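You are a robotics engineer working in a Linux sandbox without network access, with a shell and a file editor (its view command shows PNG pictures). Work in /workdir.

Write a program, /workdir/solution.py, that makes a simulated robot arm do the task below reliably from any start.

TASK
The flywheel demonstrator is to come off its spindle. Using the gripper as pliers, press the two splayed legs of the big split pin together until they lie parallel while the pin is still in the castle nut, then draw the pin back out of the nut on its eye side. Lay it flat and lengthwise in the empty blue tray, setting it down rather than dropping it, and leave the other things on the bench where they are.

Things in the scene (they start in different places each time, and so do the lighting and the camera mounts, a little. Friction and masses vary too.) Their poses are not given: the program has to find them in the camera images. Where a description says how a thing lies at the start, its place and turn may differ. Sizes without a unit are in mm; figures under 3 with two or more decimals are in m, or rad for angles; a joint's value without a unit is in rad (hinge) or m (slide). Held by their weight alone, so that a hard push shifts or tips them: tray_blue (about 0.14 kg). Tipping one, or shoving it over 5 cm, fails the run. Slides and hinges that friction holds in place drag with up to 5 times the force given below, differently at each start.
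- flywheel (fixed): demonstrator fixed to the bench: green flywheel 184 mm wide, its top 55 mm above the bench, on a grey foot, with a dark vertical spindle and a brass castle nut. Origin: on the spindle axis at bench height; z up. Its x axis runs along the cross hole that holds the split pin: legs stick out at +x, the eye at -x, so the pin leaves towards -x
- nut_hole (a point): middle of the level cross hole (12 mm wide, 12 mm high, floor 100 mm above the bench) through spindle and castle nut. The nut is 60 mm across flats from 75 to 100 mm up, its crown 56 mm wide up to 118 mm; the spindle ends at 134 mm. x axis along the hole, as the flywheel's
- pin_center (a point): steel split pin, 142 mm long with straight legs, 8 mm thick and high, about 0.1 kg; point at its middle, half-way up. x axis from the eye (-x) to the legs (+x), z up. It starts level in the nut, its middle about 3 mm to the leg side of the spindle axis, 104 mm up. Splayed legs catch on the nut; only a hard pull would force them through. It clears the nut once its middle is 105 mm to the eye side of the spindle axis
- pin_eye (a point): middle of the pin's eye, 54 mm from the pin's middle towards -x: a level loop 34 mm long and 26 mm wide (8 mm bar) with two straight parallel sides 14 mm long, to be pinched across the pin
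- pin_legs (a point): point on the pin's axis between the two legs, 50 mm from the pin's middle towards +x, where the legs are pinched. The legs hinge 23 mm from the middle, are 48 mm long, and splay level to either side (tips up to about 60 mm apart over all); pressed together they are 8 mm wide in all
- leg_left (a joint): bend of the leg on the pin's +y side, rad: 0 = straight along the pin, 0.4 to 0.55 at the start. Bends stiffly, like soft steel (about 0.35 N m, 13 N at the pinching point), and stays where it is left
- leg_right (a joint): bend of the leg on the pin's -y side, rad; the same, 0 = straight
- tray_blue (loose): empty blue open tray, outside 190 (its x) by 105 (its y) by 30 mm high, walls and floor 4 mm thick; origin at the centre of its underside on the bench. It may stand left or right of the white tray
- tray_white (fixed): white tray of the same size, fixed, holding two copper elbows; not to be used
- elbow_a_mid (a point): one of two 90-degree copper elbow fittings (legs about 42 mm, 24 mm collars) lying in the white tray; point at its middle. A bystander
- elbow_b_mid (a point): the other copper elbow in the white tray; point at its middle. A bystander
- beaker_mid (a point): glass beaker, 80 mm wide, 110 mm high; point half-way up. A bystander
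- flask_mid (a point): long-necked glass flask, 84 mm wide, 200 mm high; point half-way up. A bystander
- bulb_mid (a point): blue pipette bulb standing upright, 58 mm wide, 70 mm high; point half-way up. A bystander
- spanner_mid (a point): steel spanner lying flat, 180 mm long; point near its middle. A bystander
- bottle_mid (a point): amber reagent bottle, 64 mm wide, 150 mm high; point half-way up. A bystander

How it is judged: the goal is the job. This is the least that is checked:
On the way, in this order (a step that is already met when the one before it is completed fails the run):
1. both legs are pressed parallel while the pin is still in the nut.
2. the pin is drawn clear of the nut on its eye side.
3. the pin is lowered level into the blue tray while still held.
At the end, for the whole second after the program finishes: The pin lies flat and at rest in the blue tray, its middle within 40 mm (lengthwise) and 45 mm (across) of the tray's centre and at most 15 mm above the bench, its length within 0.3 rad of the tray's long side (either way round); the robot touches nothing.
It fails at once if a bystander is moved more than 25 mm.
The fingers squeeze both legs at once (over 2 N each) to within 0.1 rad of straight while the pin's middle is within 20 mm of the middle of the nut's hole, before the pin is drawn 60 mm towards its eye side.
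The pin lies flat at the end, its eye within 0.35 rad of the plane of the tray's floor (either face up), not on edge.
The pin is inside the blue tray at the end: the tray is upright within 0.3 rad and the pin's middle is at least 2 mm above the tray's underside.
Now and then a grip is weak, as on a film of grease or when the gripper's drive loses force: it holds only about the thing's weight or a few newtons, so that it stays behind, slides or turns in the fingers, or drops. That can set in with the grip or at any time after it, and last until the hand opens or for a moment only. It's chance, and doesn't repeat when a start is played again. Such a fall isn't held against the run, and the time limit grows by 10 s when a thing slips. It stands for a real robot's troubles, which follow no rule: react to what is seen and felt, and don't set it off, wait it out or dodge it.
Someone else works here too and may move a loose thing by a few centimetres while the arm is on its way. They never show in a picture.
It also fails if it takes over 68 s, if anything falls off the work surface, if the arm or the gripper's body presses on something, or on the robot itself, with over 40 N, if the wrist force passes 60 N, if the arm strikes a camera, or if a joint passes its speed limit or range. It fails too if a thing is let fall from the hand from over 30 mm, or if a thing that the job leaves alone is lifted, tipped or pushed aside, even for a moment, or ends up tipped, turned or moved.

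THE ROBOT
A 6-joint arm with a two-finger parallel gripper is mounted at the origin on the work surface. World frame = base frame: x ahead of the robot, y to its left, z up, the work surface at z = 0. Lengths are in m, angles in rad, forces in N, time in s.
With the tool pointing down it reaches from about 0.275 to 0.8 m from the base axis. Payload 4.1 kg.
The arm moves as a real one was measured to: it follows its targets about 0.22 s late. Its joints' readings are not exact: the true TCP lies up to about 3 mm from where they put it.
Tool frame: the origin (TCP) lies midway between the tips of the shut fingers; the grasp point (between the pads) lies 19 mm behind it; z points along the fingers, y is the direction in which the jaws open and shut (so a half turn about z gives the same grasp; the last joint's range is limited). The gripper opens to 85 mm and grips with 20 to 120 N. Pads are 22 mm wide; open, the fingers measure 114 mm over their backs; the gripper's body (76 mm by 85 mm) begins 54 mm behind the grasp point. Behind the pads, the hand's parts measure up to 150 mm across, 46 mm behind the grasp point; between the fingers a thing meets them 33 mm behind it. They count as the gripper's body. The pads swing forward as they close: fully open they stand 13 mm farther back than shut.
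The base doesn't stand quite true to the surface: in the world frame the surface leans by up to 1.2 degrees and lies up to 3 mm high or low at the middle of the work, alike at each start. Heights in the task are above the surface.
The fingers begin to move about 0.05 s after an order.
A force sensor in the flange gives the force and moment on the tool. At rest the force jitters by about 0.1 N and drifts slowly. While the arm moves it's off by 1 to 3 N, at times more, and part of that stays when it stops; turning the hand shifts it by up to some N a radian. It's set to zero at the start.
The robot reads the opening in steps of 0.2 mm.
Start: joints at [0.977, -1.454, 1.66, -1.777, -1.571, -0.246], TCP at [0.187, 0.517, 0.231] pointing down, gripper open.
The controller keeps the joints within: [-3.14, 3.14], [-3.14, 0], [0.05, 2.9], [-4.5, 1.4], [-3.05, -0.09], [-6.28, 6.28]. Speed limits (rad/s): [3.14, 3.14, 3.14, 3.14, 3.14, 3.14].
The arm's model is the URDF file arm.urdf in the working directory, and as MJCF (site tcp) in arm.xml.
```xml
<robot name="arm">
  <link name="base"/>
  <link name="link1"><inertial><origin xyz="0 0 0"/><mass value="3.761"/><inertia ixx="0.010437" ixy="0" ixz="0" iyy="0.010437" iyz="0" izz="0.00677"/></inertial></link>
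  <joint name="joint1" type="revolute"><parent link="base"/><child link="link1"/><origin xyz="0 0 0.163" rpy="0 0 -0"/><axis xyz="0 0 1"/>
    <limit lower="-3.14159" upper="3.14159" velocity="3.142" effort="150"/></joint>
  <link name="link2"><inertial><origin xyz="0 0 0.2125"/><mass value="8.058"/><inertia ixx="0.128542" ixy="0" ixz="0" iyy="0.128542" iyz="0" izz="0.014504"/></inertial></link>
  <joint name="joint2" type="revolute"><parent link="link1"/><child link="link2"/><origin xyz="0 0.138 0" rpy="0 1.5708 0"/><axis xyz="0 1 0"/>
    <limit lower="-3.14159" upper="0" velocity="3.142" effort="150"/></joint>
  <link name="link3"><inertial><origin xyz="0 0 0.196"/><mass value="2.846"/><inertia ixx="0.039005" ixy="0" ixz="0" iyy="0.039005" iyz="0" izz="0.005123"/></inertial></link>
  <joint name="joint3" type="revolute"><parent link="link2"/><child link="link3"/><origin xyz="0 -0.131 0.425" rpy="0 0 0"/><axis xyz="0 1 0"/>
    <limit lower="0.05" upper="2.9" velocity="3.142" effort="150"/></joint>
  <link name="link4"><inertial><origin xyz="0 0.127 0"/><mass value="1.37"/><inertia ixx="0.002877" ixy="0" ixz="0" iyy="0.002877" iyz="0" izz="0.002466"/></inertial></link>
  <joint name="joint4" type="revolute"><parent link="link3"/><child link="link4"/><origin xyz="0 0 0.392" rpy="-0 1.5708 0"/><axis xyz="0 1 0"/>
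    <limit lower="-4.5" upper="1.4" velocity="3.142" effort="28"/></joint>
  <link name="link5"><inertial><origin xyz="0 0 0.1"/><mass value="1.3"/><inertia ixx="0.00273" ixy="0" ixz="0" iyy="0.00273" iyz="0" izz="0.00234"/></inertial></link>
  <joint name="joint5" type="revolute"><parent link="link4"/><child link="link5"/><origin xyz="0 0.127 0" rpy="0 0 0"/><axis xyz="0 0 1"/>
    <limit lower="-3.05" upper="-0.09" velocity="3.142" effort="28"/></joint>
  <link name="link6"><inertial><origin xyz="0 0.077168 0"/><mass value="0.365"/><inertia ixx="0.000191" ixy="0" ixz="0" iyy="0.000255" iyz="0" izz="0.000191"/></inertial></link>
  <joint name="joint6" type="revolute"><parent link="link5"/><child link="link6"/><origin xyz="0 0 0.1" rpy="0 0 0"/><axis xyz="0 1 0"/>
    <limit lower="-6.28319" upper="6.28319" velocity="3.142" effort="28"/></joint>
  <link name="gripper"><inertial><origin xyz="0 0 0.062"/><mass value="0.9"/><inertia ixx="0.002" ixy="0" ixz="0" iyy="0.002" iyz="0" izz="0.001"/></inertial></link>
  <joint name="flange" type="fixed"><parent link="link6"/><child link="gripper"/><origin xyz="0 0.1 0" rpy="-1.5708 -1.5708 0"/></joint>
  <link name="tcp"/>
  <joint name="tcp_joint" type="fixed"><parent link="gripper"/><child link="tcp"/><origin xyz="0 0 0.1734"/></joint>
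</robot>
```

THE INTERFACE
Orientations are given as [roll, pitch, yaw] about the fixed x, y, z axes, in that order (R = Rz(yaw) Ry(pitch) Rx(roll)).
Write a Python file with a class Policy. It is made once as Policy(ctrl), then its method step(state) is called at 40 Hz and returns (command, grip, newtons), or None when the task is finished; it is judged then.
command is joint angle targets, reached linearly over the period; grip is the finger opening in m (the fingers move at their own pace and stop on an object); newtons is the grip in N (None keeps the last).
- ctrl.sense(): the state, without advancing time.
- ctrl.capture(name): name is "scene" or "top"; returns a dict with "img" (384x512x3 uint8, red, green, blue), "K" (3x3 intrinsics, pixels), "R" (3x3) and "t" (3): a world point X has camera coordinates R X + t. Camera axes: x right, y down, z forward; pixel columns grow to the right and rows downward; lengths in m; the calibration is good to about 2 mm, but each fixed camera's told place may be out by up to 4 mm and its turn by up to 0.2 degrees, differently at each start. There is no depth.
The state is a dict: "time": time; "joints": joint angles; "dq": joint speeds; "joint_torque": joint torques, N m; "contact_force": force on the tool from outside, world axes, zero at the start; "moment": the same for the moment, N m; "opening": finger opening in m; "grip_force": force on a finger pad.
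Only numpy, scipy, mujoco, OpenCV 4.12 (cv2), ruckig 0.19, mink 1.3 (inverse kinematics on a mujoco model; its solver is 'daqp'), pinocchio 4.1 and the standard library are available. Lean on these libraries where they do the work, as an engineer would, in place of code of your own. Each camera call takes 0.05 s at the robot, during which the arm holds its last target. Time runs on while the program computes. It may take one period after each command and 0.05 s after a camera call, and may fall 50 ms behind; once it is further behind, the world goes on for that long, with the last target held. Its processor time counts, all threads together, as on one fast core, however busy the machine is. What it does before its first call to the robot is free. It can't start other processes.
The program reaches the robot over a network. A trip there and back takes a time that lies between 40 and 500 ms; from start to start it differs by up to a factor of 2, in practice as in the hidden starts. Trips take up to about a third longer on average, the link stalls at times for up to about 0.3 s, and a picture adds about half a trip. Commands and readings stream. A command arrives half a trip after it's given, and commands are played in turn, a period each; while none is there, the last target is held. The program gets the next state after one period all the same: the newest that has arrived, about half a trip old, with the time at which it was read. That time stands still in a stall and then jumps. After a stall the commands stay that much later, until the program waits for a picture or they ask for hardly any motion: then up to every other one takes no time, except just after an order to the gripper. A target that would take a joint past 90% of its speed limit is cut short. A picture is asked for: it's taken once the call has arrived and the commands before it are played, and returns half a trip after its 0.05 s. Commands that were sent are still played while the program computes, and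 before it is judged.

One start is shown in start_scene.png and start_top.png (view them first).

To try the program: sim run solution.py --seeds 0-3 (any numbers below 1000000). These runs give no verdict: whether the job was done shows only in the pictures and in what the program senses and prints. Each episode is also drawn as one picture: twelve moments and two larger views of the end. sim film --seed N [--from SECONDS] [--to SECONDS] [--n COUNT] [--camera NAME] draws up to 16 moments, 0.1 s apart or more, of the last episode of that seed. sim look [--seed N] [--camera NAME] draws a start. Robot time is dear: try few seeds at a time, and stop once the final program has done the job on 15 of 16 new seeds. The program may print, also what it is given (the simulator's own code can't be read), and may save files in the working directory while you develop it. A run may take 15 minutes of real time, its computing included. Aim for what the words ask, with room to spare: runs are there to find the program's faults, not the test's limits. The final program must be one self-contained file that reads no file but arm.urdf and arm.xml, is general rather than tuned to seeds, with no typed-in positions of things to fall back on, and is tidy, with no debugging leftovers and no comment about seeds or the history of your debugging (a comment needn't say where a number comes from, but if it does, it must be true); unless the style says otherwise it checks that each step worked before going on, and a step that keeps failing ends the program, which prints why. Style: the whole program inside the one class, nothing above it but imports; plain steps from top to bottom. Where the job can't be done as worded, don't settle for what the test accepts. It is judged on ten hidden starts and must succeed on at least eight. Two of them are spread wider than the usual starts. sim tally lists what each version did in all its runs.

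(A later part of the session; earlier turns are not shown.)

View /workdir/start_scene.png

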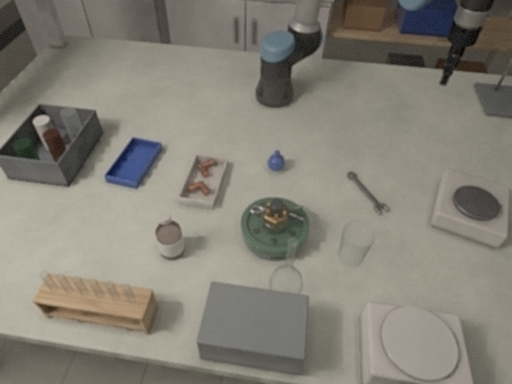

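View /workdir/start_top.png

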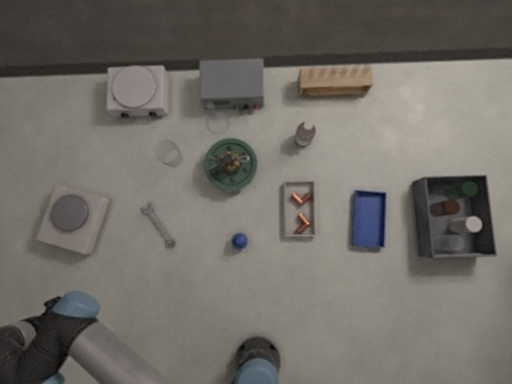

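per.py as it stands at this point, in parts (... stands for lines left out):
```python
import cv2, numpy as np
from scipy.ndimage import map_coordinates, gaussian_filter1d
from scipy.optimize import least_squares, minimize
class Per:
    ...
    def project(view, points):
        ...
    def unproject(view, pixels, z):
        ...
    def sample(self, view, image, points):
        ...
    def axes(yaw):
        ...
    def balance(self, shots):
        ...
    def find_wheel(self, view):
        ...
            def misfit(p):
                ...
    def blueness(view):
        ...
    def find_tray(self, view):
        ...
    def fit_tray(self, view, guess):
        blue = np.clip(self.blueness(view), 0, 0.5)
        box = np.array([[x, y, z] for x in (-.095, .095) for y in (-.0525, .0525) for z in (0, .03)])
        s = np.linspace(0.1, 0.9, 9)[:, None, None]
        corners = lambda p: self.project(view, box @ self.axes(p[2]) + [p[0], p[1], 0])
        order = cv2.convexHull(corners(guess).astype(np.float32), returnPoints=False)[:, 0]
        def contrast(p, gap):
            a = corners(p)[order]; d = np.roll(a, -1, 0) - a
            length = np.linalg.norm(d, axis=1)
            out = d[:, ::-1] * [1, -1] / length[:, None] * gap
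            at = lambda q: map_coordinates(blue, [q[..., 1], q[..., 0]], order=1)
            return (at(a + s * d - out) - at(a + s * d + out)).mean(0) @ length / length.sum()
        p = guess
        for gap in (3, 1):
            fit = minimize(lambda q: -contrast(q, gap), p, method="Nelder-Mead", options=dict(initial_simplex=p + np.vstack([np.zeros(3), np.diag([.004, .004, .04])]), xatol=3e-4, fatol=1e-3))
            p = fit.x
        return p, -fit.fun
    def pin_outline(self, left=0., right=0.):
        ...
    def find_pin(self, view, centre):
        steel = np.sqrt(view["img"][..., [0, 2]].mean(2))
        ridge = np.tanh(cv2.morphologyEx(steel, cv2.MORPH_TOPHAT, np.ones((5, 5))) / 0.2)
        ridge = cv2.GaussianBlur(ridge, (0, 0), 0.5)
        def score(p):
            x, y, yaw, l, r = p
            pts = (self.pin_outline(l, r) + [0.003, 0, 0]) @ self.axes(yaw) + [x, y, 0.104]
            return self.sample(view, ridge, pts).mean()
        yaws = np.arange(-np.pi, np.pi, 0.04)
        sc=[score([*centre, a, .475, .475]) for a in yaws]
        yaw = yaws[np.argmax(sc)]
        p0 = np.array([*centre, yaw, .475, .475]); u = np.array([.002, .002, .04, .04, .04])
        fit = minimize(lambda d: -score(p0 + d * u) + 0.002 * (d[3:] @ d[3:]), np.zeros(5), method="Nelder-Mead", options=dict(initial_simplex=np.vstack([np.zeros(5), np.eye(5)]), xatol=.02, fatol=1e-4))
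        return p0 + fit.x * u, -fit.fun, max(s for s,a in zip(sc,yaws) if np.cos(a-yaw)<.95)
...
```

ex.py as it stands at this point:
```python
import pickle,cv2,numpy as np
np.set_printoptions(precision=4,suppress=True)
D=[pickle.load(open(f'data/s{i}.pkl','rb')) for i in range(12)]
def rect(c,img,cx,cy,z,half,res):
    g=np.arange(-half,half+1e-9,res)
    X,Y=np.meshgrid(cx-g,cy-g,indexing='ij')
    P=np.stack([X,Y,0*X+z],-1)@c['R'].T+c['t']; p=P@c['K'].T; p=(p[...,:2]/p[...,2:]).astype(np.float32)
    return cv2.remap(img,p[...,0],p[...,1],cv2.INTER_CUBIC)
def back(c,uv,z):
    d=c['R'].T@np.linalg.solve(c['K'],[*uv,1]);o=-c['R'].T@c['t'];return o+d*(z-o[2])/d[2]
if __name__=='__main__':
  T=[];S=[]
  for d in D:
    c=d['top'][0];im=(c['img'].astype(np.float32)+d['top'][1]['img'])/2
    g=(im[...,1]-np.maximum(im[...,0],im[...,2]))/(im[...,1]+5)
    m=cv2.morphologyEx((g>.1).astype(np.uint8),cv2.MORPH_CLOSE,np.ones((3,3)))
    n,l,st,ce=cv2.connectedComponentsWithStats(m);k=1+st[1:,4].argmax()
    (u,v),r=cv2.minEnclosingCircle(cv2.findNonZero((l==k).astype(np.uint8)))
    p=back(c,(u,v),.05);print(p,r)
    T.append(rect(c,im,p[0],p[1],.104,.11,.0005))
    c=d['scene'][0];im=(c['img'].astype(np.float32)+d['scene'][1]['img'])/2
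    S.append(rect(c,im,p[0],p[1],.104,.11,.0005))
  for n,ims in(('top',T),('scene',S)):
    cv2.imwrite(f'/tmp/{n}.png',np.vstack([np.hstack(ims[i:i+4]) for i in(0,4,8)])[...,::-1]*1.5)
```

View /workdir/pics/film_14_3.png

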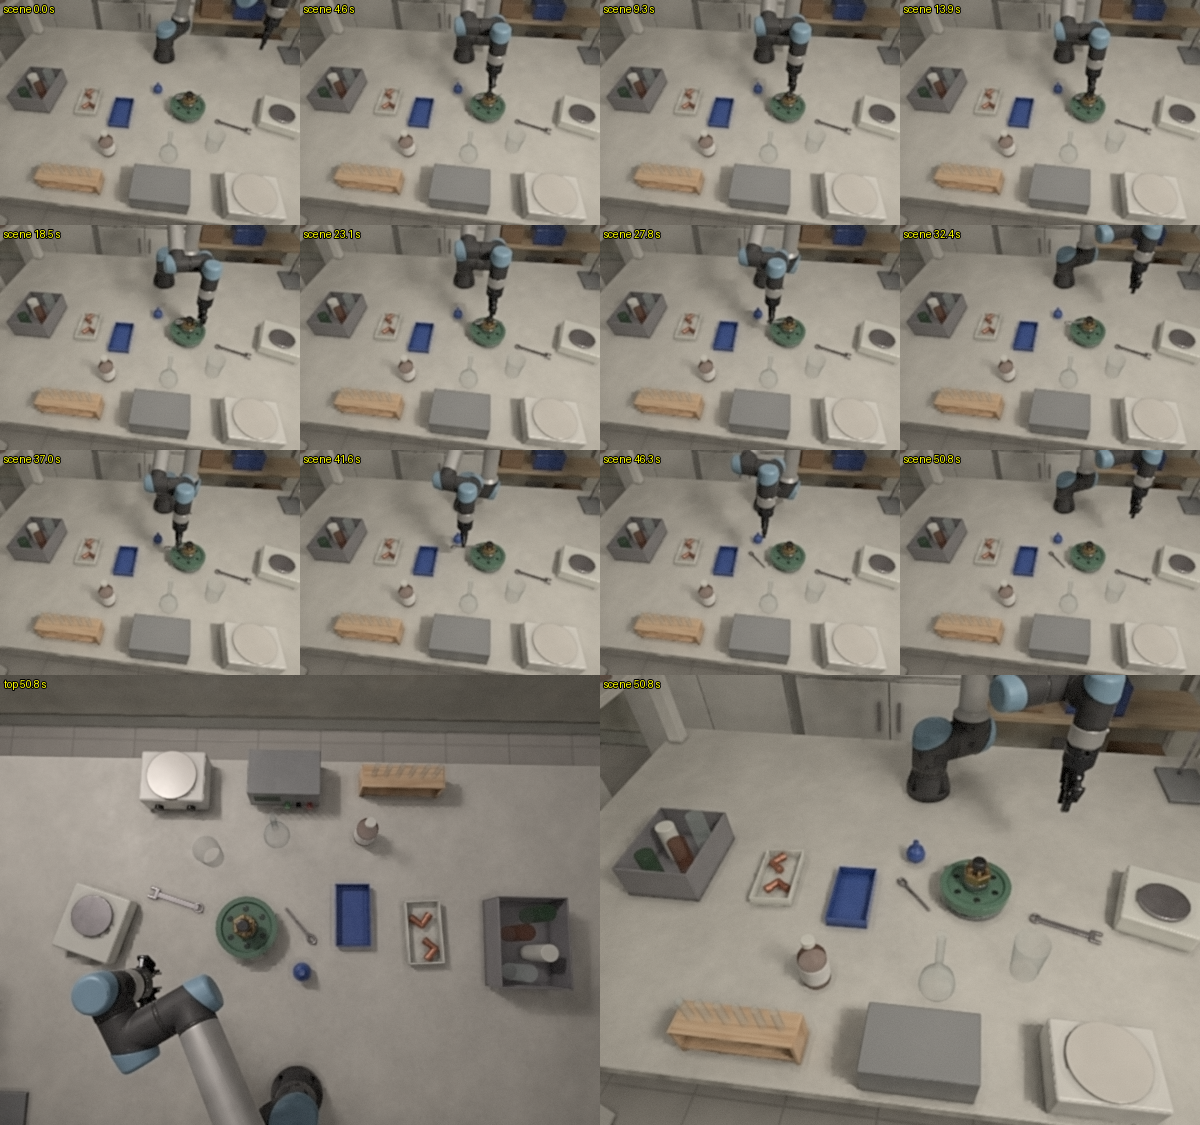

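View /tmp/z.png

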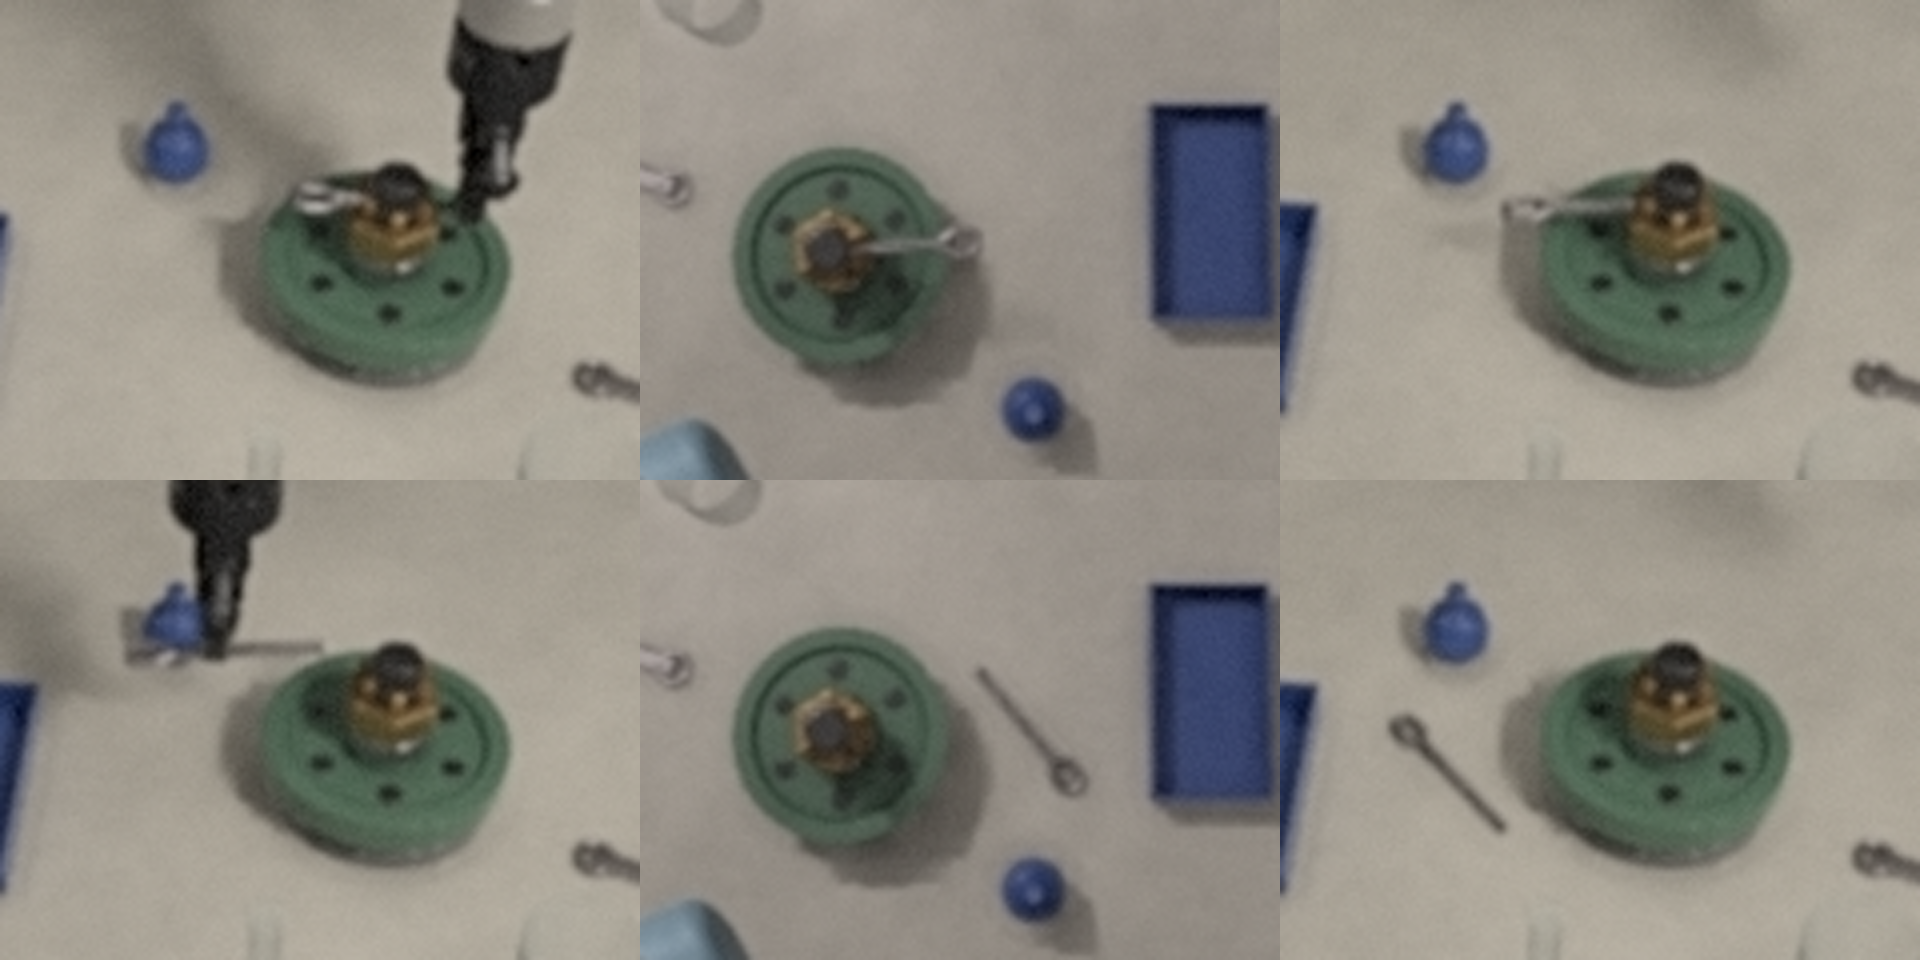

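```bash
cd /workdir; cat > solution.py <<'E'
import cv2
import mink
import mujoco
import numpy as np
import ruckig
from scipy.ndimage import gaussian_filter1d, map_coordinates
from scipy.optimize import least_squares, minimize


class Policy:
    """Presses a split pin's legs together, draws it from its nut and lays it in the blue tray.

    The steps are generators that yield one command a period. A hand pose is
    [x, y, z, yaw, pitch] of the fingertips; a pin pose is [x, y, z, yaw, rise] of the pin's
    middle, with yaw pointing to the legs and rise their angle above level.
    """

    DT = 0.025
    TIME_LIMIT = 68.0
    TRAVEL_Z = 0.22          # fingertips clear the tallest bystander
    LEAN = 0.021             # greatest slope of the bench

    WHEEL_RADIUS, WHEEL_TOP, WHEEL_UNDERSIDE = 0.092, 0.055, 0.030
    SPINDLE_RADIUS, SPINDLE_TOP = 0.020, 0.134
    NUT_RADIUS, CROWN_TOP = 0.030, 0.118
    PIN_Z, PLAY = 0.104, 0.004          # pin's axis on the hole's floor; room above the pin
    EYE, BALANCE, LEGS = -0.054, -0.012, 0.052    # places along the pin, from its middle
    EASED, CLEAR = -0.041, -0.116       # pin's middle from the spindle: for the regrip; drawn out
    BITE = 0.0045                       # fingertips reach this far below the pin's axis
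    TRAY = (0.190, 0.105, 0.030)
    TRAY_FLOOR = 0.004

    class Stop(Exception):
        """A step keeps failing."""

    def __init__(self, ctrl):
        cv2.setNumThreads(1)
        self.ctrl = ctrl
        model = mujoco.MjModel.from_xml_path("arm.xml")
        self.target = mink.Configuration(model)
        self.measured = mink.Configuration(model)
        self.task = mink.FrameTask("tcp", "site", position_cost=1.0, orientation_cost=1.0)
        self.grip, self.newtons = 0.085, 20.0
        self.shift = {"top": np.zeros(3), "scene": np.zeros(3)}
        self.plan = self.run()

    def step(self, state):
        self.state = state
        try:
            return next(self.plan, None)
        except self.Stop as why:
            print(f"Stopped at {state['time']:.1f} s: {why}")
            return None

    # ------------------------------------------------------------------ the job

    def run(self):
        self.target.update(self.state["joints"])
        self.home = self.pose = self.hand()
        self.survey()
        yield from self.feel_spindle()
        yield from self.press_legs()
        pin = yield from self.ease_out()
        for _ in range(4):
            if self.in_nut:
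                held = yield from self.draw_out(pin)
            else:
                held = yield from self.pick_up(pin)
            laid = held and (yield from self.lay_in_tray())
            if laid and self.state["time"] > self.TIME_LIMIT - 6:
                print("The pin was set down in the tray; no time is left to look at it.")
                return
            pin = yield from self.look()
            if laid and self.lies_in_tray(pin):
                print("The pin lies in the blue tray.")
                return
            print("The pin is not laid yet; taking it again.")
        raise self.Stop("the pin could not be laid in the tray")

    def survey(self):
        """Finds the flywheel, the pin and the tray, and keeps the pictures to compare with."""
        top, scene = self.picture("top", 2), self.picture("scene")
        self.origin = np.append(self.find_wheel(top), 0.0)
        pin = self.find_splayed_pin(top)
        self.yaw = pin[3]
        self.pin_start = self.from_nut(pin[:3])[0]
        self.find_tray(top, scene)
        self.background = {view["name"]: self.without_pin(view, pin) for view in (top, scene)}

    def feel_spindle(self):
        """Touches the spindle's top and sides: the cameras are coarser than the hole's play."""
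        seen = self.origin.copy()
        self.grip = 0.0
        yield from self.travel(self.at_nut(0, self.TRAVEL_Z, turn=-np.pi / 2))
        yield from self.move(self.at_nut(0, self.SPINDLE_TOP + 0.010, turn=-np.pi / 2))
        yield from self.settle()
        height = yield from self.touch_down(self.SPINDLE_TOP - 0.012)
        if height is None:
            raise self.Stop("the spindle is not where it was seen")
        self.origin[2] = height - self.SPINDLE_TOP
        yield from self.move(self.at_nut(0, self.SPINDLE_TOP + 0.004, turn=-np.pi / 2))
        for turn, opening in ((-np.pi / 2, 0.064), (0.0, 0.062)):
            yield from self.open(opening)
            yield from self.move(self.at_nut(0, self.CROWN_TOP + 0.002, turn=turn))
            yield from self.settle()
            across = self.axes(self.pose[3])[1]
            axis = yield from self.pinch_spindle(across)
            self.origin += across * ((axis - self.origin) @ across)
        self.shift = {name: self.origin - seen for name in self.shift}
        self.tray[:2] += self.shift["top"][:2]

    def pinch_spindle(self, across):
        """Closes until a finger meets the spindle; returns a point of its middle plane."""
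        zero = yield from self.tare()
        for _ in self.periods(5.0):
            push = (self.state["contact_force"] - zero) @ across
            if abs(push) > 4 or self.state["grip_force"] > 4:
                gap = max(self.state["opening"] / 2 - self.SPINDLE_RADIUS + 0.0002, 0.0)
                return self.hand()[:3] + np.sign(push) * gap * across
            self.grip = max(self.state["opening"] - 0.0035, 0.0)
            yield self.command()
        raise self.Stop("the fingers did not meet the spindle")

    def press_legs(self):
        """Squeezes the legs until the fingers are no farther apart than the pin is thick."""
        along, tips = self.pin_start + self.LEGS, self.PIN_Z - 0.012
        yield from self.open(0.072)
        yield from self.move(self.at_nut(along, self.CROWN_TOP + 0.002))
        for newtons in (80, 110, 120, 120):
            yield from self.move(self.at_nut(along, tips))
            yield from self.settle()
            self.newtons = newtons
            for self.grip in np.linspace(0.058, 0.0, 50):
                rise = self.setback(0.050) - self.setback(np.clip(self.grip + 0.006, 0.008, 0.050))
                yield self.command(self.at_nut(along, tips + rise))
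            parallel = yield from self.close(0.003, 0.0085, newtons)
            yield from self.open(0.066)
            if parallel:
                yield from self.move(self.at_nut(along, self.CROWN_TOP + 0.004))
                return
            print("The legs are not together yet; pressing again.")
        raise self.Stop("the legs could not be pressed together")

    def ease_out(self):
        """Draws the pin by its eye until its balance point is outside the nut; returns its pose."""
        middle, tips = self.pin_start, self.PIN_Z - 0.007
        for _ in range(4):
            eye = min(middle + self.EYE, -self.NUT_RADIUS - 0.020)
            above = self.at_nut(eye, max(self.pose[2] - self.origin[2], self.CROWN_TOP + 0.004))
            yield from self.travel(above)
            yield from self.open(0.044)
            yield from self.move(self.at_nut(eye, tips))
            yield from self.settle()
            if (yield from self.close(0.020, 0.029)):
                drawn = self.at_nut(eye + self.EASED - middle, tips + 0.001)
                yield from self.move(drawn, speed=0.04, limit=15)
                yield from self.settle()
            yield from self.open(0.044)
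            pin = yield from self.look()
            middle = self.from_nut(pin[:3])[0]
            if not self.in_nut or middle < self.EASED + 0.006:
                return pin
            print("The pin stayed behind; drawing it again.")
        raise self.Stop("the pin does not come out of the nut")

    def draw_out(self, pin):
        """Takes the pin at its balance point and draws it clear. Tells whether it is held."""
        middle = self.from_nut(pin[:3])[0]
        along = min(middle + self.BALANCE, -self.NUT_RADIUS - 0.017)
        droop = self.droop(middle)
        tips = self.PIN_Z + (along + self.NUT_RADIUS) * droop - self.BITE
        self.held_middle = middle - along
        self.grip = 0.030
        yield from self.travel(self.at_nut(along, self.TRAVEL_Z, pitch=-droop))
        yield from self.move(self.at_nut(along, tips, pitch=-droop))
        yield from self.settle()
        if (yield from self.close(0.003, 0.010)):
            level = self.PIN_Z + self.PLAY / 2 - self.BITE
            yield from self.move(self.at_nut(along, level), speed=0.02)
            out = self.at_nut(self.CLEAR - self.held_middle, level)
            if (yield from self.move(out, speed=0.06, limit=15)):
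                yield from self.settle(0.005)
                return self.holding()
        yield from self.open(0.030)
        return False

    def pick_up(self, pin):
        """Takes a fallen pin at its balance point. Tells whether it is held."""
        point = self.on_pin(pin, np.array([[self.BALANCE, 0.0]]))[0]
        yaw = self.nearest_turn(pin[3])
        sense = round(np.cos(yaw - pin[3]))
        self.held_middle = -sense * self.BALANCE
        self.grip = 0.026
        pose = lambda z: np.array([point[0], point[1], z, yaw, -sense * pin[4]])
        yield from self.travel(pose(self.TRAVEL_Z))
        yield from self.move(pose(point[2] + 0.040))
        if (yield from self.move(pose(point[2] + 0.005), speed=0.04, limit=8)):
            yield from self.settle()
            support = yield from self.touch_down(point[2] - 0.010)
            if support is not None:
                yield from self.move(pose(support + 0.0008 + 0.011 * abs(pin[4])))
            yield from self.settle()
            if (yield from self.close(0.003, 0.014)):
                return True
        yield from self.open(0.026)
        return False

    def lay_in_tray(self):
        """Carries the pin over and lets go once it rests on the tray's floor. Tells if it did."""
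        floor = self.origin[2] + self.TRAY_FLOOR
        doubt = 0.003 + self.LEAN * np.linalg.norm(self.tray[:2] - self.origin[:2])
        for _ in range(3):
            yield from self.rise()
            if not self.holding():
                return False
            yield from self.travel(self.over_tray(self.TRAVEL_Z))
            if not self.holding():
                return False
            yield from self.move(self.over_tray(floor + 0.070))
            self.follow_tray(self.picture("scene"))
            if not self.holding():
                return False
            yield from self.move(self.over_tray(floor + 0.045))
            if not (yield from self.move(self.over_tray(floor + doubt), speed=0.04, limit=12)):
                print("The pin met something above the tray's floor; trying again.")
                continue
            yield from self.settle()
            height = yield from self.touch_down(floor - doubt - 0.003, force=8)
            if height is None:
                raise self.Stop("the tray's floor was not felt")
            yield from self.move(self.over_tray(height + 0.0002))
            yield from self.settle()
            laid = self.holding()
            yield from self.open(0.024)
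            yield from self.rise()
            return laid
        raise self.Stop("the way down into the tray is blocked")

    def look(self):
        """Takes the arm out of the cameras' way, finds tray and pin; returns the pin's pose."""
        yield from self.rise()
        yield from self.travel(self.home)
        for _ in range(3):
            top, scene = self.picture("top"), self.picture("scene")
            self.find_tray(top, scene)
            for view in (top, scene):
                view["steel"] = self.new_detail(view)
            pin = self.find_pin_in_nut(top, scene)
            self.in_nut = pin is not None
            if pin is None:
                pin = self.find_loose_pin(top, scene)
            if pin is not None:
                return pin
        raise self.Stop("the pin is not to be seen")

    def lies_in_tray(self, pin):
        along, across = self.axes(self.tray[2])[:2, :2] @ (pin[:2] - self.tray[:2])
        straight = abs(np.sin(pin[3] - self.tray[2])) < 0.22 and abs(pin[4]) < 0.15
        return abs(along) < 0.024 and abs(across) < 0.036 and straight

    # ------------------------------------------------------------------ geometry

    @staticmethod
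    def axes(yaw):
        """Rows: the x, y and z axes of an upright frame."""
        c, s = np.cos(yaw), np.sin(yaw)
        return np.array([[c, s, 0.0], [-s, c, 0.0], [0.0, 0.0, 1.0]])

    def at_nut(self, along, height, turn=0.0, pitch=0.0):
        """Hand pose over the line of the cross hole."""
        point = self.origin + np.array([along, 0.0, height]) @ self.axes(self.yaw)
        return np.append(point, [self.yaw + turn, pitch])

    def from_nut(self, point):
        return self.axes(self.yaw) @ (point - self.origin)

    def over_tray(self, z):
        """Hand pose that puts the held pin lengthwise over the tray's centre."""
        yaw = self.nearest_turn(self.tray[2])
        return np.append(self.tray[:2] - self.held_middle * self.axes(yaw)[0, :2], [z, yaw, 0.0])

    def nearest_turn(self, yaw):
        return yaw + np.pi * round((self.pose[3] - yaw) / np.pi)

    def droop(self, middle):
        """Tilt of a pin that overhangs the nut's edge and props its legs under the hole's roof."""
        if middle + self.BALANCE > -self.NUT_RADIUS:
            return 0.0
        return self.PLAY / max(self.NUT_RADIUS + min(self.SPINDLE_RADIUS, middle + 0.071), 0.015)

    @staticmethod
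    def setback(opening):
        """How far the pads stand behind their shut place, swinging on 57 mm links."""
        return 0.057 - np.sqrt(0.057 ** 2 - (opening / 2 - 0.005) ** 2)

    @staticmethod
    def on_pin(pin, points):
        """World places of (along, across) points of the pin, for one pose or an array of them."""
        x, y, z, yaw, rise = np.moveaxis(pin, -1, 0)[..., None]
        along, across = points[:, 0] * np.cos(rise), points[:, 1]
        return np.stack([x + along * np.cos(yaw) - across * np.sin(yaw),
                         y + along * np.sin(yaw) + across * np.cos(yaw),
                         z + points[:, 0] * np.sin(rise)], axis=-1)

    def eye_loop(self, radius):
        turn = np.linspace(-np.pi / 2, np.pi / 2, 7)
        end = np.c_[0.004 + radius * np.cos(turn), radius * np.sin(turn)]
        return np.vstack([end, -end, [[0, radius], [0, -radius]]]) + [self.EYE, 0]

    def splayed_outline(self, left, right):
        reach = np.linspace(0.014, 0.046, 8)[:, None]
        legs = [[0.023, side * 0.002] + reach * [np.cos(bend), side * np.sin(bend)]
                for side, bend in ((1, left), (-1, right))]
        return np.vstack([self.eye_loop(0.009), *legs])

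    # ------------------------------------------------------------------ motion

    def hand(self):
        """The measured hand pose."""
        self.measured.update(self.state["joints"])
        frame = self.measured.get_transform_frame_to_world("tcp", "site")
        angles = frame.rotation().as_rpy_radians()
        return np.append(frame.translation(), [angles.yaw, angles.pitch])

    def command(self, pose=None):
        if pose is not None:
            self.pose = np.array(pose)
            turn = mink.SO3.from_rpy_radians(np.pi, self.pose[4], self.pose[3])
            self.task.set_target(mink.SE3.from_rotation_and_translation(turn, self.pose[:3]))
            for _ in range(2):
                change = mink.solve_ik(self.target, [self.task], 1.0, "daqp", damping=1e-9, limits=[])
                self.target.integrate_inplace(change, 1.0)
        return self.target.q, self.grip, self.newtons

    def periods(self, seconds):
        return range(round(seconds / self.DT))

    def profile(self, start, goal, speed, acceleration):
        """Jerk-limited points from start to goal, one a period."""
        planner = ruckig.Ruckig(5, self.DT)
        request, path = ruckig.InputParameter(5), ruckig.Trajectory(5)
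        request.current_position, request.target_position = list(start), list(goal)
        request.max_velocity, request.max_acceleration = speed, acceleration
        request.max_jerk = [8 * a for a in acceleration]
        request.synchronization = ruckig.Synchronization.Phase
        planner.calculate(request, path)
        times = np.append(np.arange(self.DT, path.duration, self.DT), path.duration)
        return [np.array(path.at_time(t)[0]) for t in times]

    def move(self, goal, speed=0.3, limit=None):
        """Straight move. With a force limit it stops where it meets it and returns False."""
        zero = self.state["contact_force"].copy()
        for pose in self.profile(self.pose, goal, [speed] * 3 + [2.0, 0.5], [1.5] * 3 + [5.0, 2.0]):
            if limit and np.linalg.norm(self.state["contact_force"] - zero) > limit:
                yield from self.move(np.append(self.hand()[:3], self.pose[3:]))
                return False
            yield self.command(pose)
        return True

    def travel(self, goal):
        """Long move, swinging round the base."""
        polar = lambda p: [np.hypot(p[0], p[1]), np.arctan2(p[1], p[0]), *p[2:]]
        for radius, bearing, *rest in self.profile(polar(self.pose), polar(goal),
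                                                   [0.4, 1.1, 0.3, 1.5, 0.8], [1.2, 2.6, 1.2, 4.0, 2.0]):
            yield self.command([radius * np.cos(bearing), radius * np.sin(bearing), *rest])

    def rise(self):
        yield from self.move([*self.pose[:2], max(self.pose[2], self.TRAVEL_Z), *self.pose[3:]])

    def settle(self, tolerance=0.0008):
        """Waits for the arm, which follows late, to reach its target."""
        for _ in self.periods(1.5):
            turning = np.abs(self.state["joints"] - self.target.q).max() > 10 * tolerance
            if not turning and np.linalg.norm(self.hand()[:3] - self.pose[:3]) < tolerance:
                return
            yield self.command()

    def tare(self):
        forces = []
        for _ in self.periods(0.1):
            yield self.command()
            forces.append(self.state["contact_force"])
        return np.mean(forces, axis=0)

    def touch_down(self, lowest, force=4):
        """Feels its way down; returns the height of contact, or None at the lowest height.

        The target never leads the measured hand by more than 1.7 mm, which bounds the force
        however late the readings come.
        """
        zero = yield from self.tare()
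        for _ in self.periods(12.0):
            z, push = self.hand()[2], (self.state["contact_force"] - zero)[2]
            if push > force:
                yield self.command([*self.pose[:2], z + 0.0003, *self.pose[3:]])
                return z + 0.0001
            if z < lowest + 0.0005:
                break
            yield self.command([*self.pose[:2], max(z - 0.0017, lowest), *self.pose[3:]])
        return None

    def open(self, width):
        self.grip = width
        for _ in self.periods(1.5):
            if abs(self.state["opening"] - width) < 0.005 and self.state["grip_force"] < 1:
                return
            yield self.command()

    def close(self, least, most, newtons=40):
        """Grips, and tells whether the fingers press firmly on something of the given width."""
        self.newtons = newtons
        firm = 0
        for _ in self.periods(1.8):
            self.grip = max(self.grip - 0.07 * self.DT, 0.0)
            yield self.command()
            fits = least < self.state["opening"] < most
            firm = firm + 1 if fits and self.state["grip_force"] > 0.7 * newtons else 0
            if firm >= 6:
                self.grip = 0.0
                return True
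        return False

    def holding(self):
        return self.state["opening"] > 0.002

    # ------------------------------------------------------------------ vision

    def picture(self, name, count=1):
        """Mean of some pictures, with the bench's colour scaled to one."""
        shots = [self.ctrl.capture(name) for _ in range(count)]
        image = np.mean([shot["img"] for shot in shots], axis=0, dtype=np.float32)
        image /= np.median(image[100:300:4, 100:400:4].reshape(-1, 3), axis=0)
        return dict(shots[0], img=image, name=name)

    def project(self, view, points):
        rays = ((points - self.shift[view["name"]]) @ view["R"].T + view["t"]) @ view["K"].T
        return rays[..., :2] / rays[..., 2:]

    def camera_place(self, view):
        return self.shift[view["name"]] - view["R"].T @ view["t"]

    def unproject(self, view, pixels, z):
        """Where the rays of some pixels cross the level plane at z."""
        lens = self.camera_place(view)
        rays = np.c_[pixels, np.ones(len(pixels))] @ np.linalg.inv(view["K"]).T @ view["R"]
        return (lens + rays * (z - lens[2]) / rays[:, 2:])[:, :2]

    @staticmethod
    def sample(image, pixels):
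        return map_coordinates(image, [pixels[..., 1], pixels[..., 0]], order=1)

    @staticmethod
    def climb(score, guess, steps):
        """The local best of a score near a guess, and its value."""
        guess, size = np.asarray(guess), len(guess)
        options = dict(initial_simplex=np.eye(size + 1, size), xatol=0.05, fatol=1e-3)
        fit = minimize(lambda d: -score(guess + d * steps), np.zeros(size),
                       method="Nelder-Mead", options=options)
        return guess + fit.x * steps, -fit.fun

    def find_wheel(self, view):
        """Centre of the flywheel: the greenest patch, then a cylinder fitted to its rim."""
        red, green, blue = cv2.split(cv2.GaussianBlur(view["img"], (0, 0), 0.7))
        greenness = np.clip((green - (red + blue) / 2) / (green + 0.05), 0, 0.15)
        centre = self.unproject(view, [cv2.minMaxLoc(cv2.blur(greenness, (45, 45)))[3]], self.WHEEL_TOP)[0]
        turn = np.linspace(0, 2 * np.pi, 90, endpoint=False)
        spokes = np.c_[np.cos(turn), np.sin(turn), 0 * turn][:, None]
        for span in (0.025, 0.008):
            radii = self.WHEEL_RADIUS + np.arange(-span, span, 0.0005)[:, None]
            pixels = self.project(view, np.append(centre, self.WHEEL_TOP) + spokes * radii)
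            edge = gaussian_filter1d(self.sample(np.log(red + 0.05), pixels), 2, order=1, mode="nearest")
            rim = pixels[np.arange(len(turn)), edge.argmax(axis=1)]
            upper = self.unproject(view, rim, self.WHEEL_TOP)
            side = self.unproject(view, rim, self.WHEEL_UNDERSIDE) - upper

            def misfit(circle):
                share = np.clip(((circle[:2] - upper) * side).sum(1) / (side * side).sum(1), 0, 1)
                return np.linalg.norm(upper + share[:, None] * side - circle[:2], axis=1) - circle[2]

            fit = least_squares(misfit, [*centre, self.WHEEL_RADIUS], loss="cauchy", f_scale=0.001)
            centre = fit.x[:2]
        if abs(fit.x[2] - self.WHEEL_RADIUS) > 0.008 or np.median(abs(fit.fun)) > 0.003:
            raise self.Stop("the flywheel is not to be seen")
        return centre

    def find_splayed_pin(self, view):
        """Pose of the pin at the start: a thin bright outline on the green wheel."""
        steel = np.sqrt(view["img"][..., [0, 2]].mean(axis=2))
        ridge = np.tanh(cv2.morphologyEx(steel, cv2.MORPH_TOPHAT, np.ones((5, 5))) / 0.2)
        ridge = cv2.GaussianBlur(ridge, (0, 0), 0.5)
        bend = 0.475

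        def score(p):
            outline = self.on_pin(np.array([p[0], p[1], self.PIN_Z, p[2], 0.0]), self.splayed_outline(*p[3:]))
            return self.sample(ridge, self.project(view, outline)).mean() - 1.25 * ((p[3:] - bend) ** 2).sum()

        guesses = [np.append(self.origin[:2] + 0.003 * self.axes(yaw)[0, :2], [yaw, bend, bend])
                   for yaw in self.home[3] + np.arange(-np.pi, np.pi, 0.04)]
        best, value = self.climb(score, max(guesses, key=score), [0.002, 0.002, 0.04, 0.04, 0.04])
        if value < 0.3:
            raise self.Stop("the pin is not to be seen in the nut")
        return np.array([best[0], best[1], self.PIN_Z, best[2], 0.0])

    @staticmethod
    def blueness(view):
        red, green, blue = cv2.split(view["img"])
        return np.clip((blue - (red + green) / 2) / (blue + 0.05), 0, 0.5)

    def find_tray(self, top, scene):
        """Sets the tray's [x, y, yaw] from above, and notes where the scene camera puts it."""
        mask = (self.blueness(top) > 0.22).astype(np.uint8)
        boxes = [cv2.minAreaRect(np.float32(self.unproject(top, blob[:, 0], self.origin[2] + 0.02)))
                 for blob in cv2.findContours(mask, cv2.RETR_EXTERNAL, cv2.CHAIN_APPROX_NONE)[0]
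                 if cv2.contourArea(blob) > 300]
        error = lambda box: abs(max(box[1]) - self.TRAY[0]) + abs(min(box[1]) - self.TRAY[1])
        box = min(boxes, key=error, default=None)
        if box is None or error(box) > 0.12:
            raise self.Stop("the blue tray is not to be seen")
        centre, size, angle = box
        self.tray = self.fit_tray(top, np.append(centre, np.radians(angle + 90 * (size[1] > size[0]))))
        self.tray_parallax = self.fit_tray(scene, self.tray) - self.tray

    def follow_tray(self, scene):
        """Finds the tray again, as it may have been moved, while the arm hides it from above."""
        self.tray = self.fit_tray(scene, self.tray + self.tray_parallax) - self.tray_parallax

    def fit_tray(self, view, guess):
        """The tray's pose within some centimetres of a guess, from the edges of its blue outline."""
        blue = self.blueness(view)
        length, width, height = self.TRAY
        box = np.array([[x * length, y * width, z] for x in (-0.5, 0.5) for y in (-0.5, 0.5) for z in (0, height)])
        corners = lambda p: self.project(view, box @ self.axes(p[2]) + [p[0], p[1], self.origin[2]])
        hull = cv2.convexHull(np.float32(corners(guess)), returnPoints=False)[:, 0]
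        shares = np.linspace(0.1, 0.9, 9)[:, None, None]

        def contrast(pose, gap):
            start = corners(pose)[hull]
            edges = np.roll(start, -1, axis=0) - start
            lengths = np.linalg.norm(edges, axis=1)
            points, out = start + shares * edges, edges[:, ::-1] * [gap, -gap] / lengths[:, None]
            inside, outside = self.sample(blue, np.stack([points - out, points + out]))
            return (inside - outside).mean(axis=0) @ lengths / lengths.sum()

        offsets = np.linspace(-0.06, 0.06, 9)
        pose = max((guess + [x, y, 0] for x in offsets for y in offsets), key=lambda p: contrast(p, 4))
        for gap in (3, 1.5):
            pose, value = self.climb(lambda p: contrast(p, gap), pose, [0.005, 0.005, 0.06])
        return pose if value > 0.05 else guess

    @staticmethod
    def detail(view):
        """What is thin in a picture: the picture less its local median."""
        coarse = cv2.medianBlur(cv2.convertScaleAbs(view["img"], alpha=150), 13)
        return view["img"] - np.float32(coarse) / 150

    def without_pin(self, view, pin):
        """A start picture's detail with the pin's eye and shank wiped out."""
        detail = self.detail(view)
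        outline = self.on_pin(pin, np.vstack([self.eye_loop(0.018), [[-0.030, 0]]]))
        cv2.fillConvexPoly(detail, cv2.convexHull(np.int32(self.project(view, outline).round())), 0)
        return detail

    def new_detail(self, view):
        """Evidence of the pin, 0 to 1: thin things that were not there at the start."""
        detail = self.detail(view)
        change = detail - self.background[view["name"]]
        evidence = np.minimum(np.abs(detail).max(axis=2), np.abs(change).max(axis=2))
        on_blue = cv2.blur(self.blueness(view), (5, 5)) > 0.12
        evidence[on_blue] = np.clip(detail[..., 0][on_blue], 0, None)
        return cv2.GaussianBlur(np.tanh(evidence / 0.15), (0, 0), 0.6)

    def pin_template(self, shown=0.070):
        """Points on and beside the straight pin, up to a place along it, and their weights."""
        line = np.c_[np.linspace(-0.034, shown, 24), np.zeros(24)]
        beside = np.vstack([line[3:] + [0, 0.011], line[3:] - [0, 0.011]])
        parts = ((self.eye_loop(0.009), 0.5), (line, 0.5),
                 (self.eye_loop(0.020)[[0, 1, 6, 7, 8, 9, 10, 11, 12, 13, 14, 15]], -0.4), (beside, -0.4))
        return (np.vstack([points for points, _ in parts]),
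                np.concatenate([np.full(len(points), weight / len(points)) for points, weight in parts]))

    def match(self, view, pins, template):
        points, weights = template
        return self.sample(view["steel"], self.project(view, self.on_pin(pins, points))) @ weights

    def find_pin_in_nut(self, top, scene):
        """The pin's pose if it is in the nut; this also lines the scene camera up with the other."""
        best, value = None, 0.35
        for middle in np.arange(-0.085, 0.010, 0.001):
            droop = self.droop(middle)
            template = self.pin_template(shown=max(-self.NUT_RADIUS - middle, -0.034))
            pins = np.array([self.at_nut(middle, self.PIN_Z + (middle + self.NUT_RADIUS) * droop, turn, droop)
                             for turn in (-0.06, -0.03, 0.0, 0.03, 0.06)])
            pins[:, :2] += np.outer(middle * (pins[:, 3] - self.yaw), self.axes(self.yaw)[1, :2])
            scores = self.match(top, pins, template)
            if scores.max() > value:
                best, value, shape = pins[scores.argmax()], scores.max(), template
        if best is not None:
            steps = np.arange(-0.012, 0.0125, 0.001)
            errors = np.array([[x, y, 0, 0, 0] for x in steps for y in steps])
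            scores = self.match(scene, best + errors, shape)
            if scores.max() > 0.35:
                self.shift["scene"] = self.shift["scene"] - errors[scores.argmax(), :3]
        return best

    def find_loose_pin(self, top, scene):
        """The pose of a pin lying anywhere round the flywheel and the tray, or None."""
        template = self.pin_template()
        bench = self.origin[2] + 0.004

        def score(pins):
            aloft = np.abs(pins[..., 2] - bench) + 0.05 * np.abs(pins[..., 4])
            return (self.match(top, pins, template) + self.match(scene, pins, template)) / 2 - 0.5 * aloft

        lens, found = self.camera_place(top), []
        for point, yaw in self.pin_candidates(top, template):
            pins = np.array([[*(lens + (point - lens) * (z - lens[2]) / (point[2] - lens[2])), yaw, rise]
                             for z in bench + np.arange(-0.004, 0.085, 0.004)
                             for rise in np.arange(-0.7, 0.71, 0.07)
                             if z - 0.06 * abs(np.sin(rise)) > bench - 0.012])
            scores = score(pins)
            found.append((scores.max(), pins[scores.argmax()]))
        found.sort(key=lambda item: -item[0])
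        fits = [self.climb(score, pin, [0.003, 0.003, 0.004, 0.04, 0.05]) for _, pin in found[:2]]
        pin, value = max(fits, key=lambda fit: fit[1])
        return pin if value > 0.22 else None

    def pin_candidates(self, view, template):
        """The places and yaws where a plan view of the bench looks most like the pin."""
        cell, half, z = 0.003, 28, self.origin[2] + 0.015
        ends = np.array([self.origin[:2], self.tray[:2]])
        xs, ys = (np.arange(low - 0.22, high + 0.22, cell) for low, high in zip(ends.min(0), ends.max(0)))
        grid = np.stack(np.meshgrid(xs, ys, [z], indexing="ij"), axis=-1)[:, :, 0]
        plan = self.sample(view["steel"], self.project(view, grid))
        peaks = []
        for yaw in np.arange(-np.pi, np.pi, np.pi / 36):
            cells = np.int32((template[0] @ self.axes(yaw)[:2, :2] / cell).round()) + half
            kernel = np.zeros((2 * half + 1, 2 * half + 1), np.float32)
            np.add.at(kernel, tuple(cells.T), template[1])
            _, value, _, (j, i) = cv2.minMaxLoc(cv2.filter2D(plan, -1, kernel, borderType=cv2.BORDER_CONSTANT))
            peaks.append((value, grid[i, j], yaw))
        peaks.sort(key=lambda peak: -peak[0])
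        return [peak[1:] for peak in peaks[:8]]
E
cat > harness.txt <<'E'

import pickle, traceback
Base=Policy
class Spy:
    def __init__(s,c,o): s.c=c; s.o=o
    def capture(s,n):
        r=s.c.capture(n); s.o.shots.append(dict(r,name=n,time=s.o.state['time'],tag=s.o.tag,shift={k:v.copy() for k,v in s.o.shift.items()})); return r
class Policy(Base):
    def __init__(s,ctrl):
        s.log=[];s.shots=[];s.tag='';s.t0=0;s.dropped=None
        Base.__init__(s,Spy(ctrl,s))
        np.set_printoptions(precision=4,suppress=True)
        for n in 'feel_spindle press_legs ease_out draw_out pick_up lay_in_tray look'.split(): s.wrap(n)
    def wrap(s,n):
        f=getattr(s,n)
        def g(*a):
            old=s.tag; s.tag=n; s.t0=s.state['time']; k=len(s.log)
            r=yield from f(*a)
            s.tag=old
            F=max([np.linalg.norm(l['contact_force']) for l in s.log[k:]]+[0])
            x=''
            if n=='feel_spindle': x=f"origin {s.origin} yaw {s.yaw:.3f} shift {s.shift['top']*1e3} start {s.pin_start:.4f}"
            if n=='look': x=f"nut {s.in_nut} {s.from_nut(r[:3])*1e3} tray {s.tray} sshift {s.shift['scene']*1e3} intray {s.axes(s.tray[2])[:2,:2]@(r[:2]-s.tray[:2])*1e3}"
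            if n=='lay_in_tray': x=f"tray {s.tray} zmin {min([l['tcp'][2] for l in s.log[k:]]+[1]):.4f}"
            if n!='ease_out': print(f"{s.state['time']:.1f} {n} F{F:.0f}",r,x)
            return r
        setattr(s,n,g)
    def step(s,st):
        try: c=Base.step(s,st)
        except Exception: print(traceback.format_exc()); c=None
        if c is None:
            k=int(abs(s.shots[0]['t'].sum())*1e6); print('ID',k)
            pickle.dump((s.log,s.shots,dict(origin=s.origin,yaw=s.yaw)),open(f'/workdir/data/r{k}.pkl','wb'))
            return None
        s.log.append(dict(st,tag=s.tag,cmd=s.pose.copy(),grip=s.grip,tcp=s.hand()[:3]))
        if DROP is not None and s.dropped is None and s.tag=='lay_in_tray' and st['time']>s.t0+DROP[int(abs(s.shots[0]['t'].sum())*1e6)%len(DROP)]:
            s.dropped=st['time']; print('TEST DROP',st['time'],s.hand())
        if s.dropped is not None and st['time']<s.dropped+.2: c=(c[0],0.014,c[2])
        return c
E
cat > mk.sh <<'E'
(cat solution.py; echo "DROP=${1:-None}"; cat harness.txt) > dev.py
E
cat > off.py <<'E'
import pickle,numpy as np,time,cv2
from solution import Policy
np.set_printoptions(precision=4,suppress=True)
class C:
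    def capture(s,n): return s.q[n].pop(0)
def start(i):
    d=pickle.load(open(f'data/s{i}.pkl','rb'));c=C();c.q={n:list(d[n]) for n in('top','scene')}
    p=Policy(c);p.state=d['st'];p.home=p.pose=p.hand();t=time.time();p.survey();print(i,p.origin,round(p.yaw,3),round(p.pin_start,4),p.tray,p.tray_parallax,round(time.time()-t,2));return p,c
if __name__=='__main__':
  for i in range(12): start(i)
  p,c=start(3);L,S=pickle.load(open('data/exp3.pkl','rb'));ims=[]
  for a,b in((1,3),(7,9)):
    c.q={'top':[S[a]],'scene':[S[b]]};t=time.time()
    top,scene=p.picture('top'),p.picture('scene');p.find_tray(top,scene)
    for v in(top,scene):v['steel']=p.new_detail(v)
    print(time.time()-t);r=p.find_pin_in_nut(top,scene);print(r,r is not None and p.from_nut(r[:3]),p.shift,time.time()-t);r2=p.find_loose_pin(top,scene);print(r2,time.time()-t)
    print([p.match(v,r2,p.pin_template()) for v in(top,scene)] if r2 is not None else '')
    ims.append(np.hstack([top['steel'],scene['steel']]))
  cv2.imwrite('/tmp/z.png',np.uint8(np.vstack(ims)*255))
E
python3 off.py
```

View /tmp/z.png

```text
0 [0.4687 0.036  0.    ] 1.129 0.0043 [ 0.5922 -0.3811  3.0238] [-0.0047 -0.001   0.0179] 3.01
1 [0.4844 0.2433 0.    ] 1.982 0.0017 [ 0.639  -0.1548  0.0639] [ 0.0063 -0.0034 -0.0195] 1.46
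2 [0.6272 0.0512 0.    ] 1.187 0.003 [ 0.5501 -0.2404  0.0385] [0.0065 0.0092 0.0264] 0.72
3 [0.4771 0.1569 0.    ] 1.665 0.0024 [ 0.5336 -0.184   0.0159] [0.0053 0.0056 0.0249] 0.92
4 [0.6033 0.1826 0.    ] 1.202 -0.0 [ 0.4999 -0.4056  0.0601] [ 0.0034  0.0016 -0.005 ] 0.73
5 [0.5975 0.0816 0.    ] 1.35 0.0031 [ 0.4928 -0.2637  0.1278] [ 0.0091 -0.0007 -0.0135] 0.64
6 [ 0.6766 -0.001   0.    ] 1.456 0.0053 [ 0.5451 -0.3191  0.1212] [ 0.0109  0.0059 -0.001 ] 0.61
7 [0.5409 0.1121 0.    ] 1.338 0.001 [ 0.5864 -0.1906  3.1366] [ 0.0028  0.0056 -0.0115] 0.69
8 [0.5637 0.2169 0.    ] 1.813 0.0026 [ 0.5559 -0.4071  3.0706] [0.0069 0.0053 0.0081] 0.78
9 [0.66   0.1193 0.    ] 1.806 0.0047 [ 0.4438 -0.0667  0.0688] [0.001  0.0018 0.0078] 0.7
10 [0.6721 0.1474 0.    ] 1.225 0.003 [ 0.453  -0.0842  0.0493] [0.0055 0.0049 0.0263] 0.58
11 [0.4144 0.1876 0.    ] 1.149 -0.0008 [ 0.4217 -0.4108  3.0943] [0.0091 0.0017 0.0038] 0.79
3 [0.4771 0.1569 0.    ] 1.665 0.0024 [ 0.5336 -0.184   0.0159] [0.0053 0.0056 0.0249] 0.62
0.15659070014953613
[0.4764 0.1609 0.104  1.7247 0.    ] [0.004  0.0002 0.104 ] {'top': array([0., 0., 0.]), 'scene': array([0.004, 0.003, 0.   ])} 0.22621583938598633
[ 0.4897  0.0624  0.0899 -1.3226 -0.2313] 1.0232350826263428
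[np.float64(0.3801915951472308), np.float64(0.3265959814190864)]
0.1539456844329834
None False {'top': array([0., 0., 0.]), 'scene': array([0.004, 0.003, 0.   ])} 0.19162988662719727
[ 0.4865 -0.0026  0.0014  0.6994  0.0583] 0.8855278491973877
[np.float64(0.7328599174285219), np.float64(0.7770914615087565)]
```

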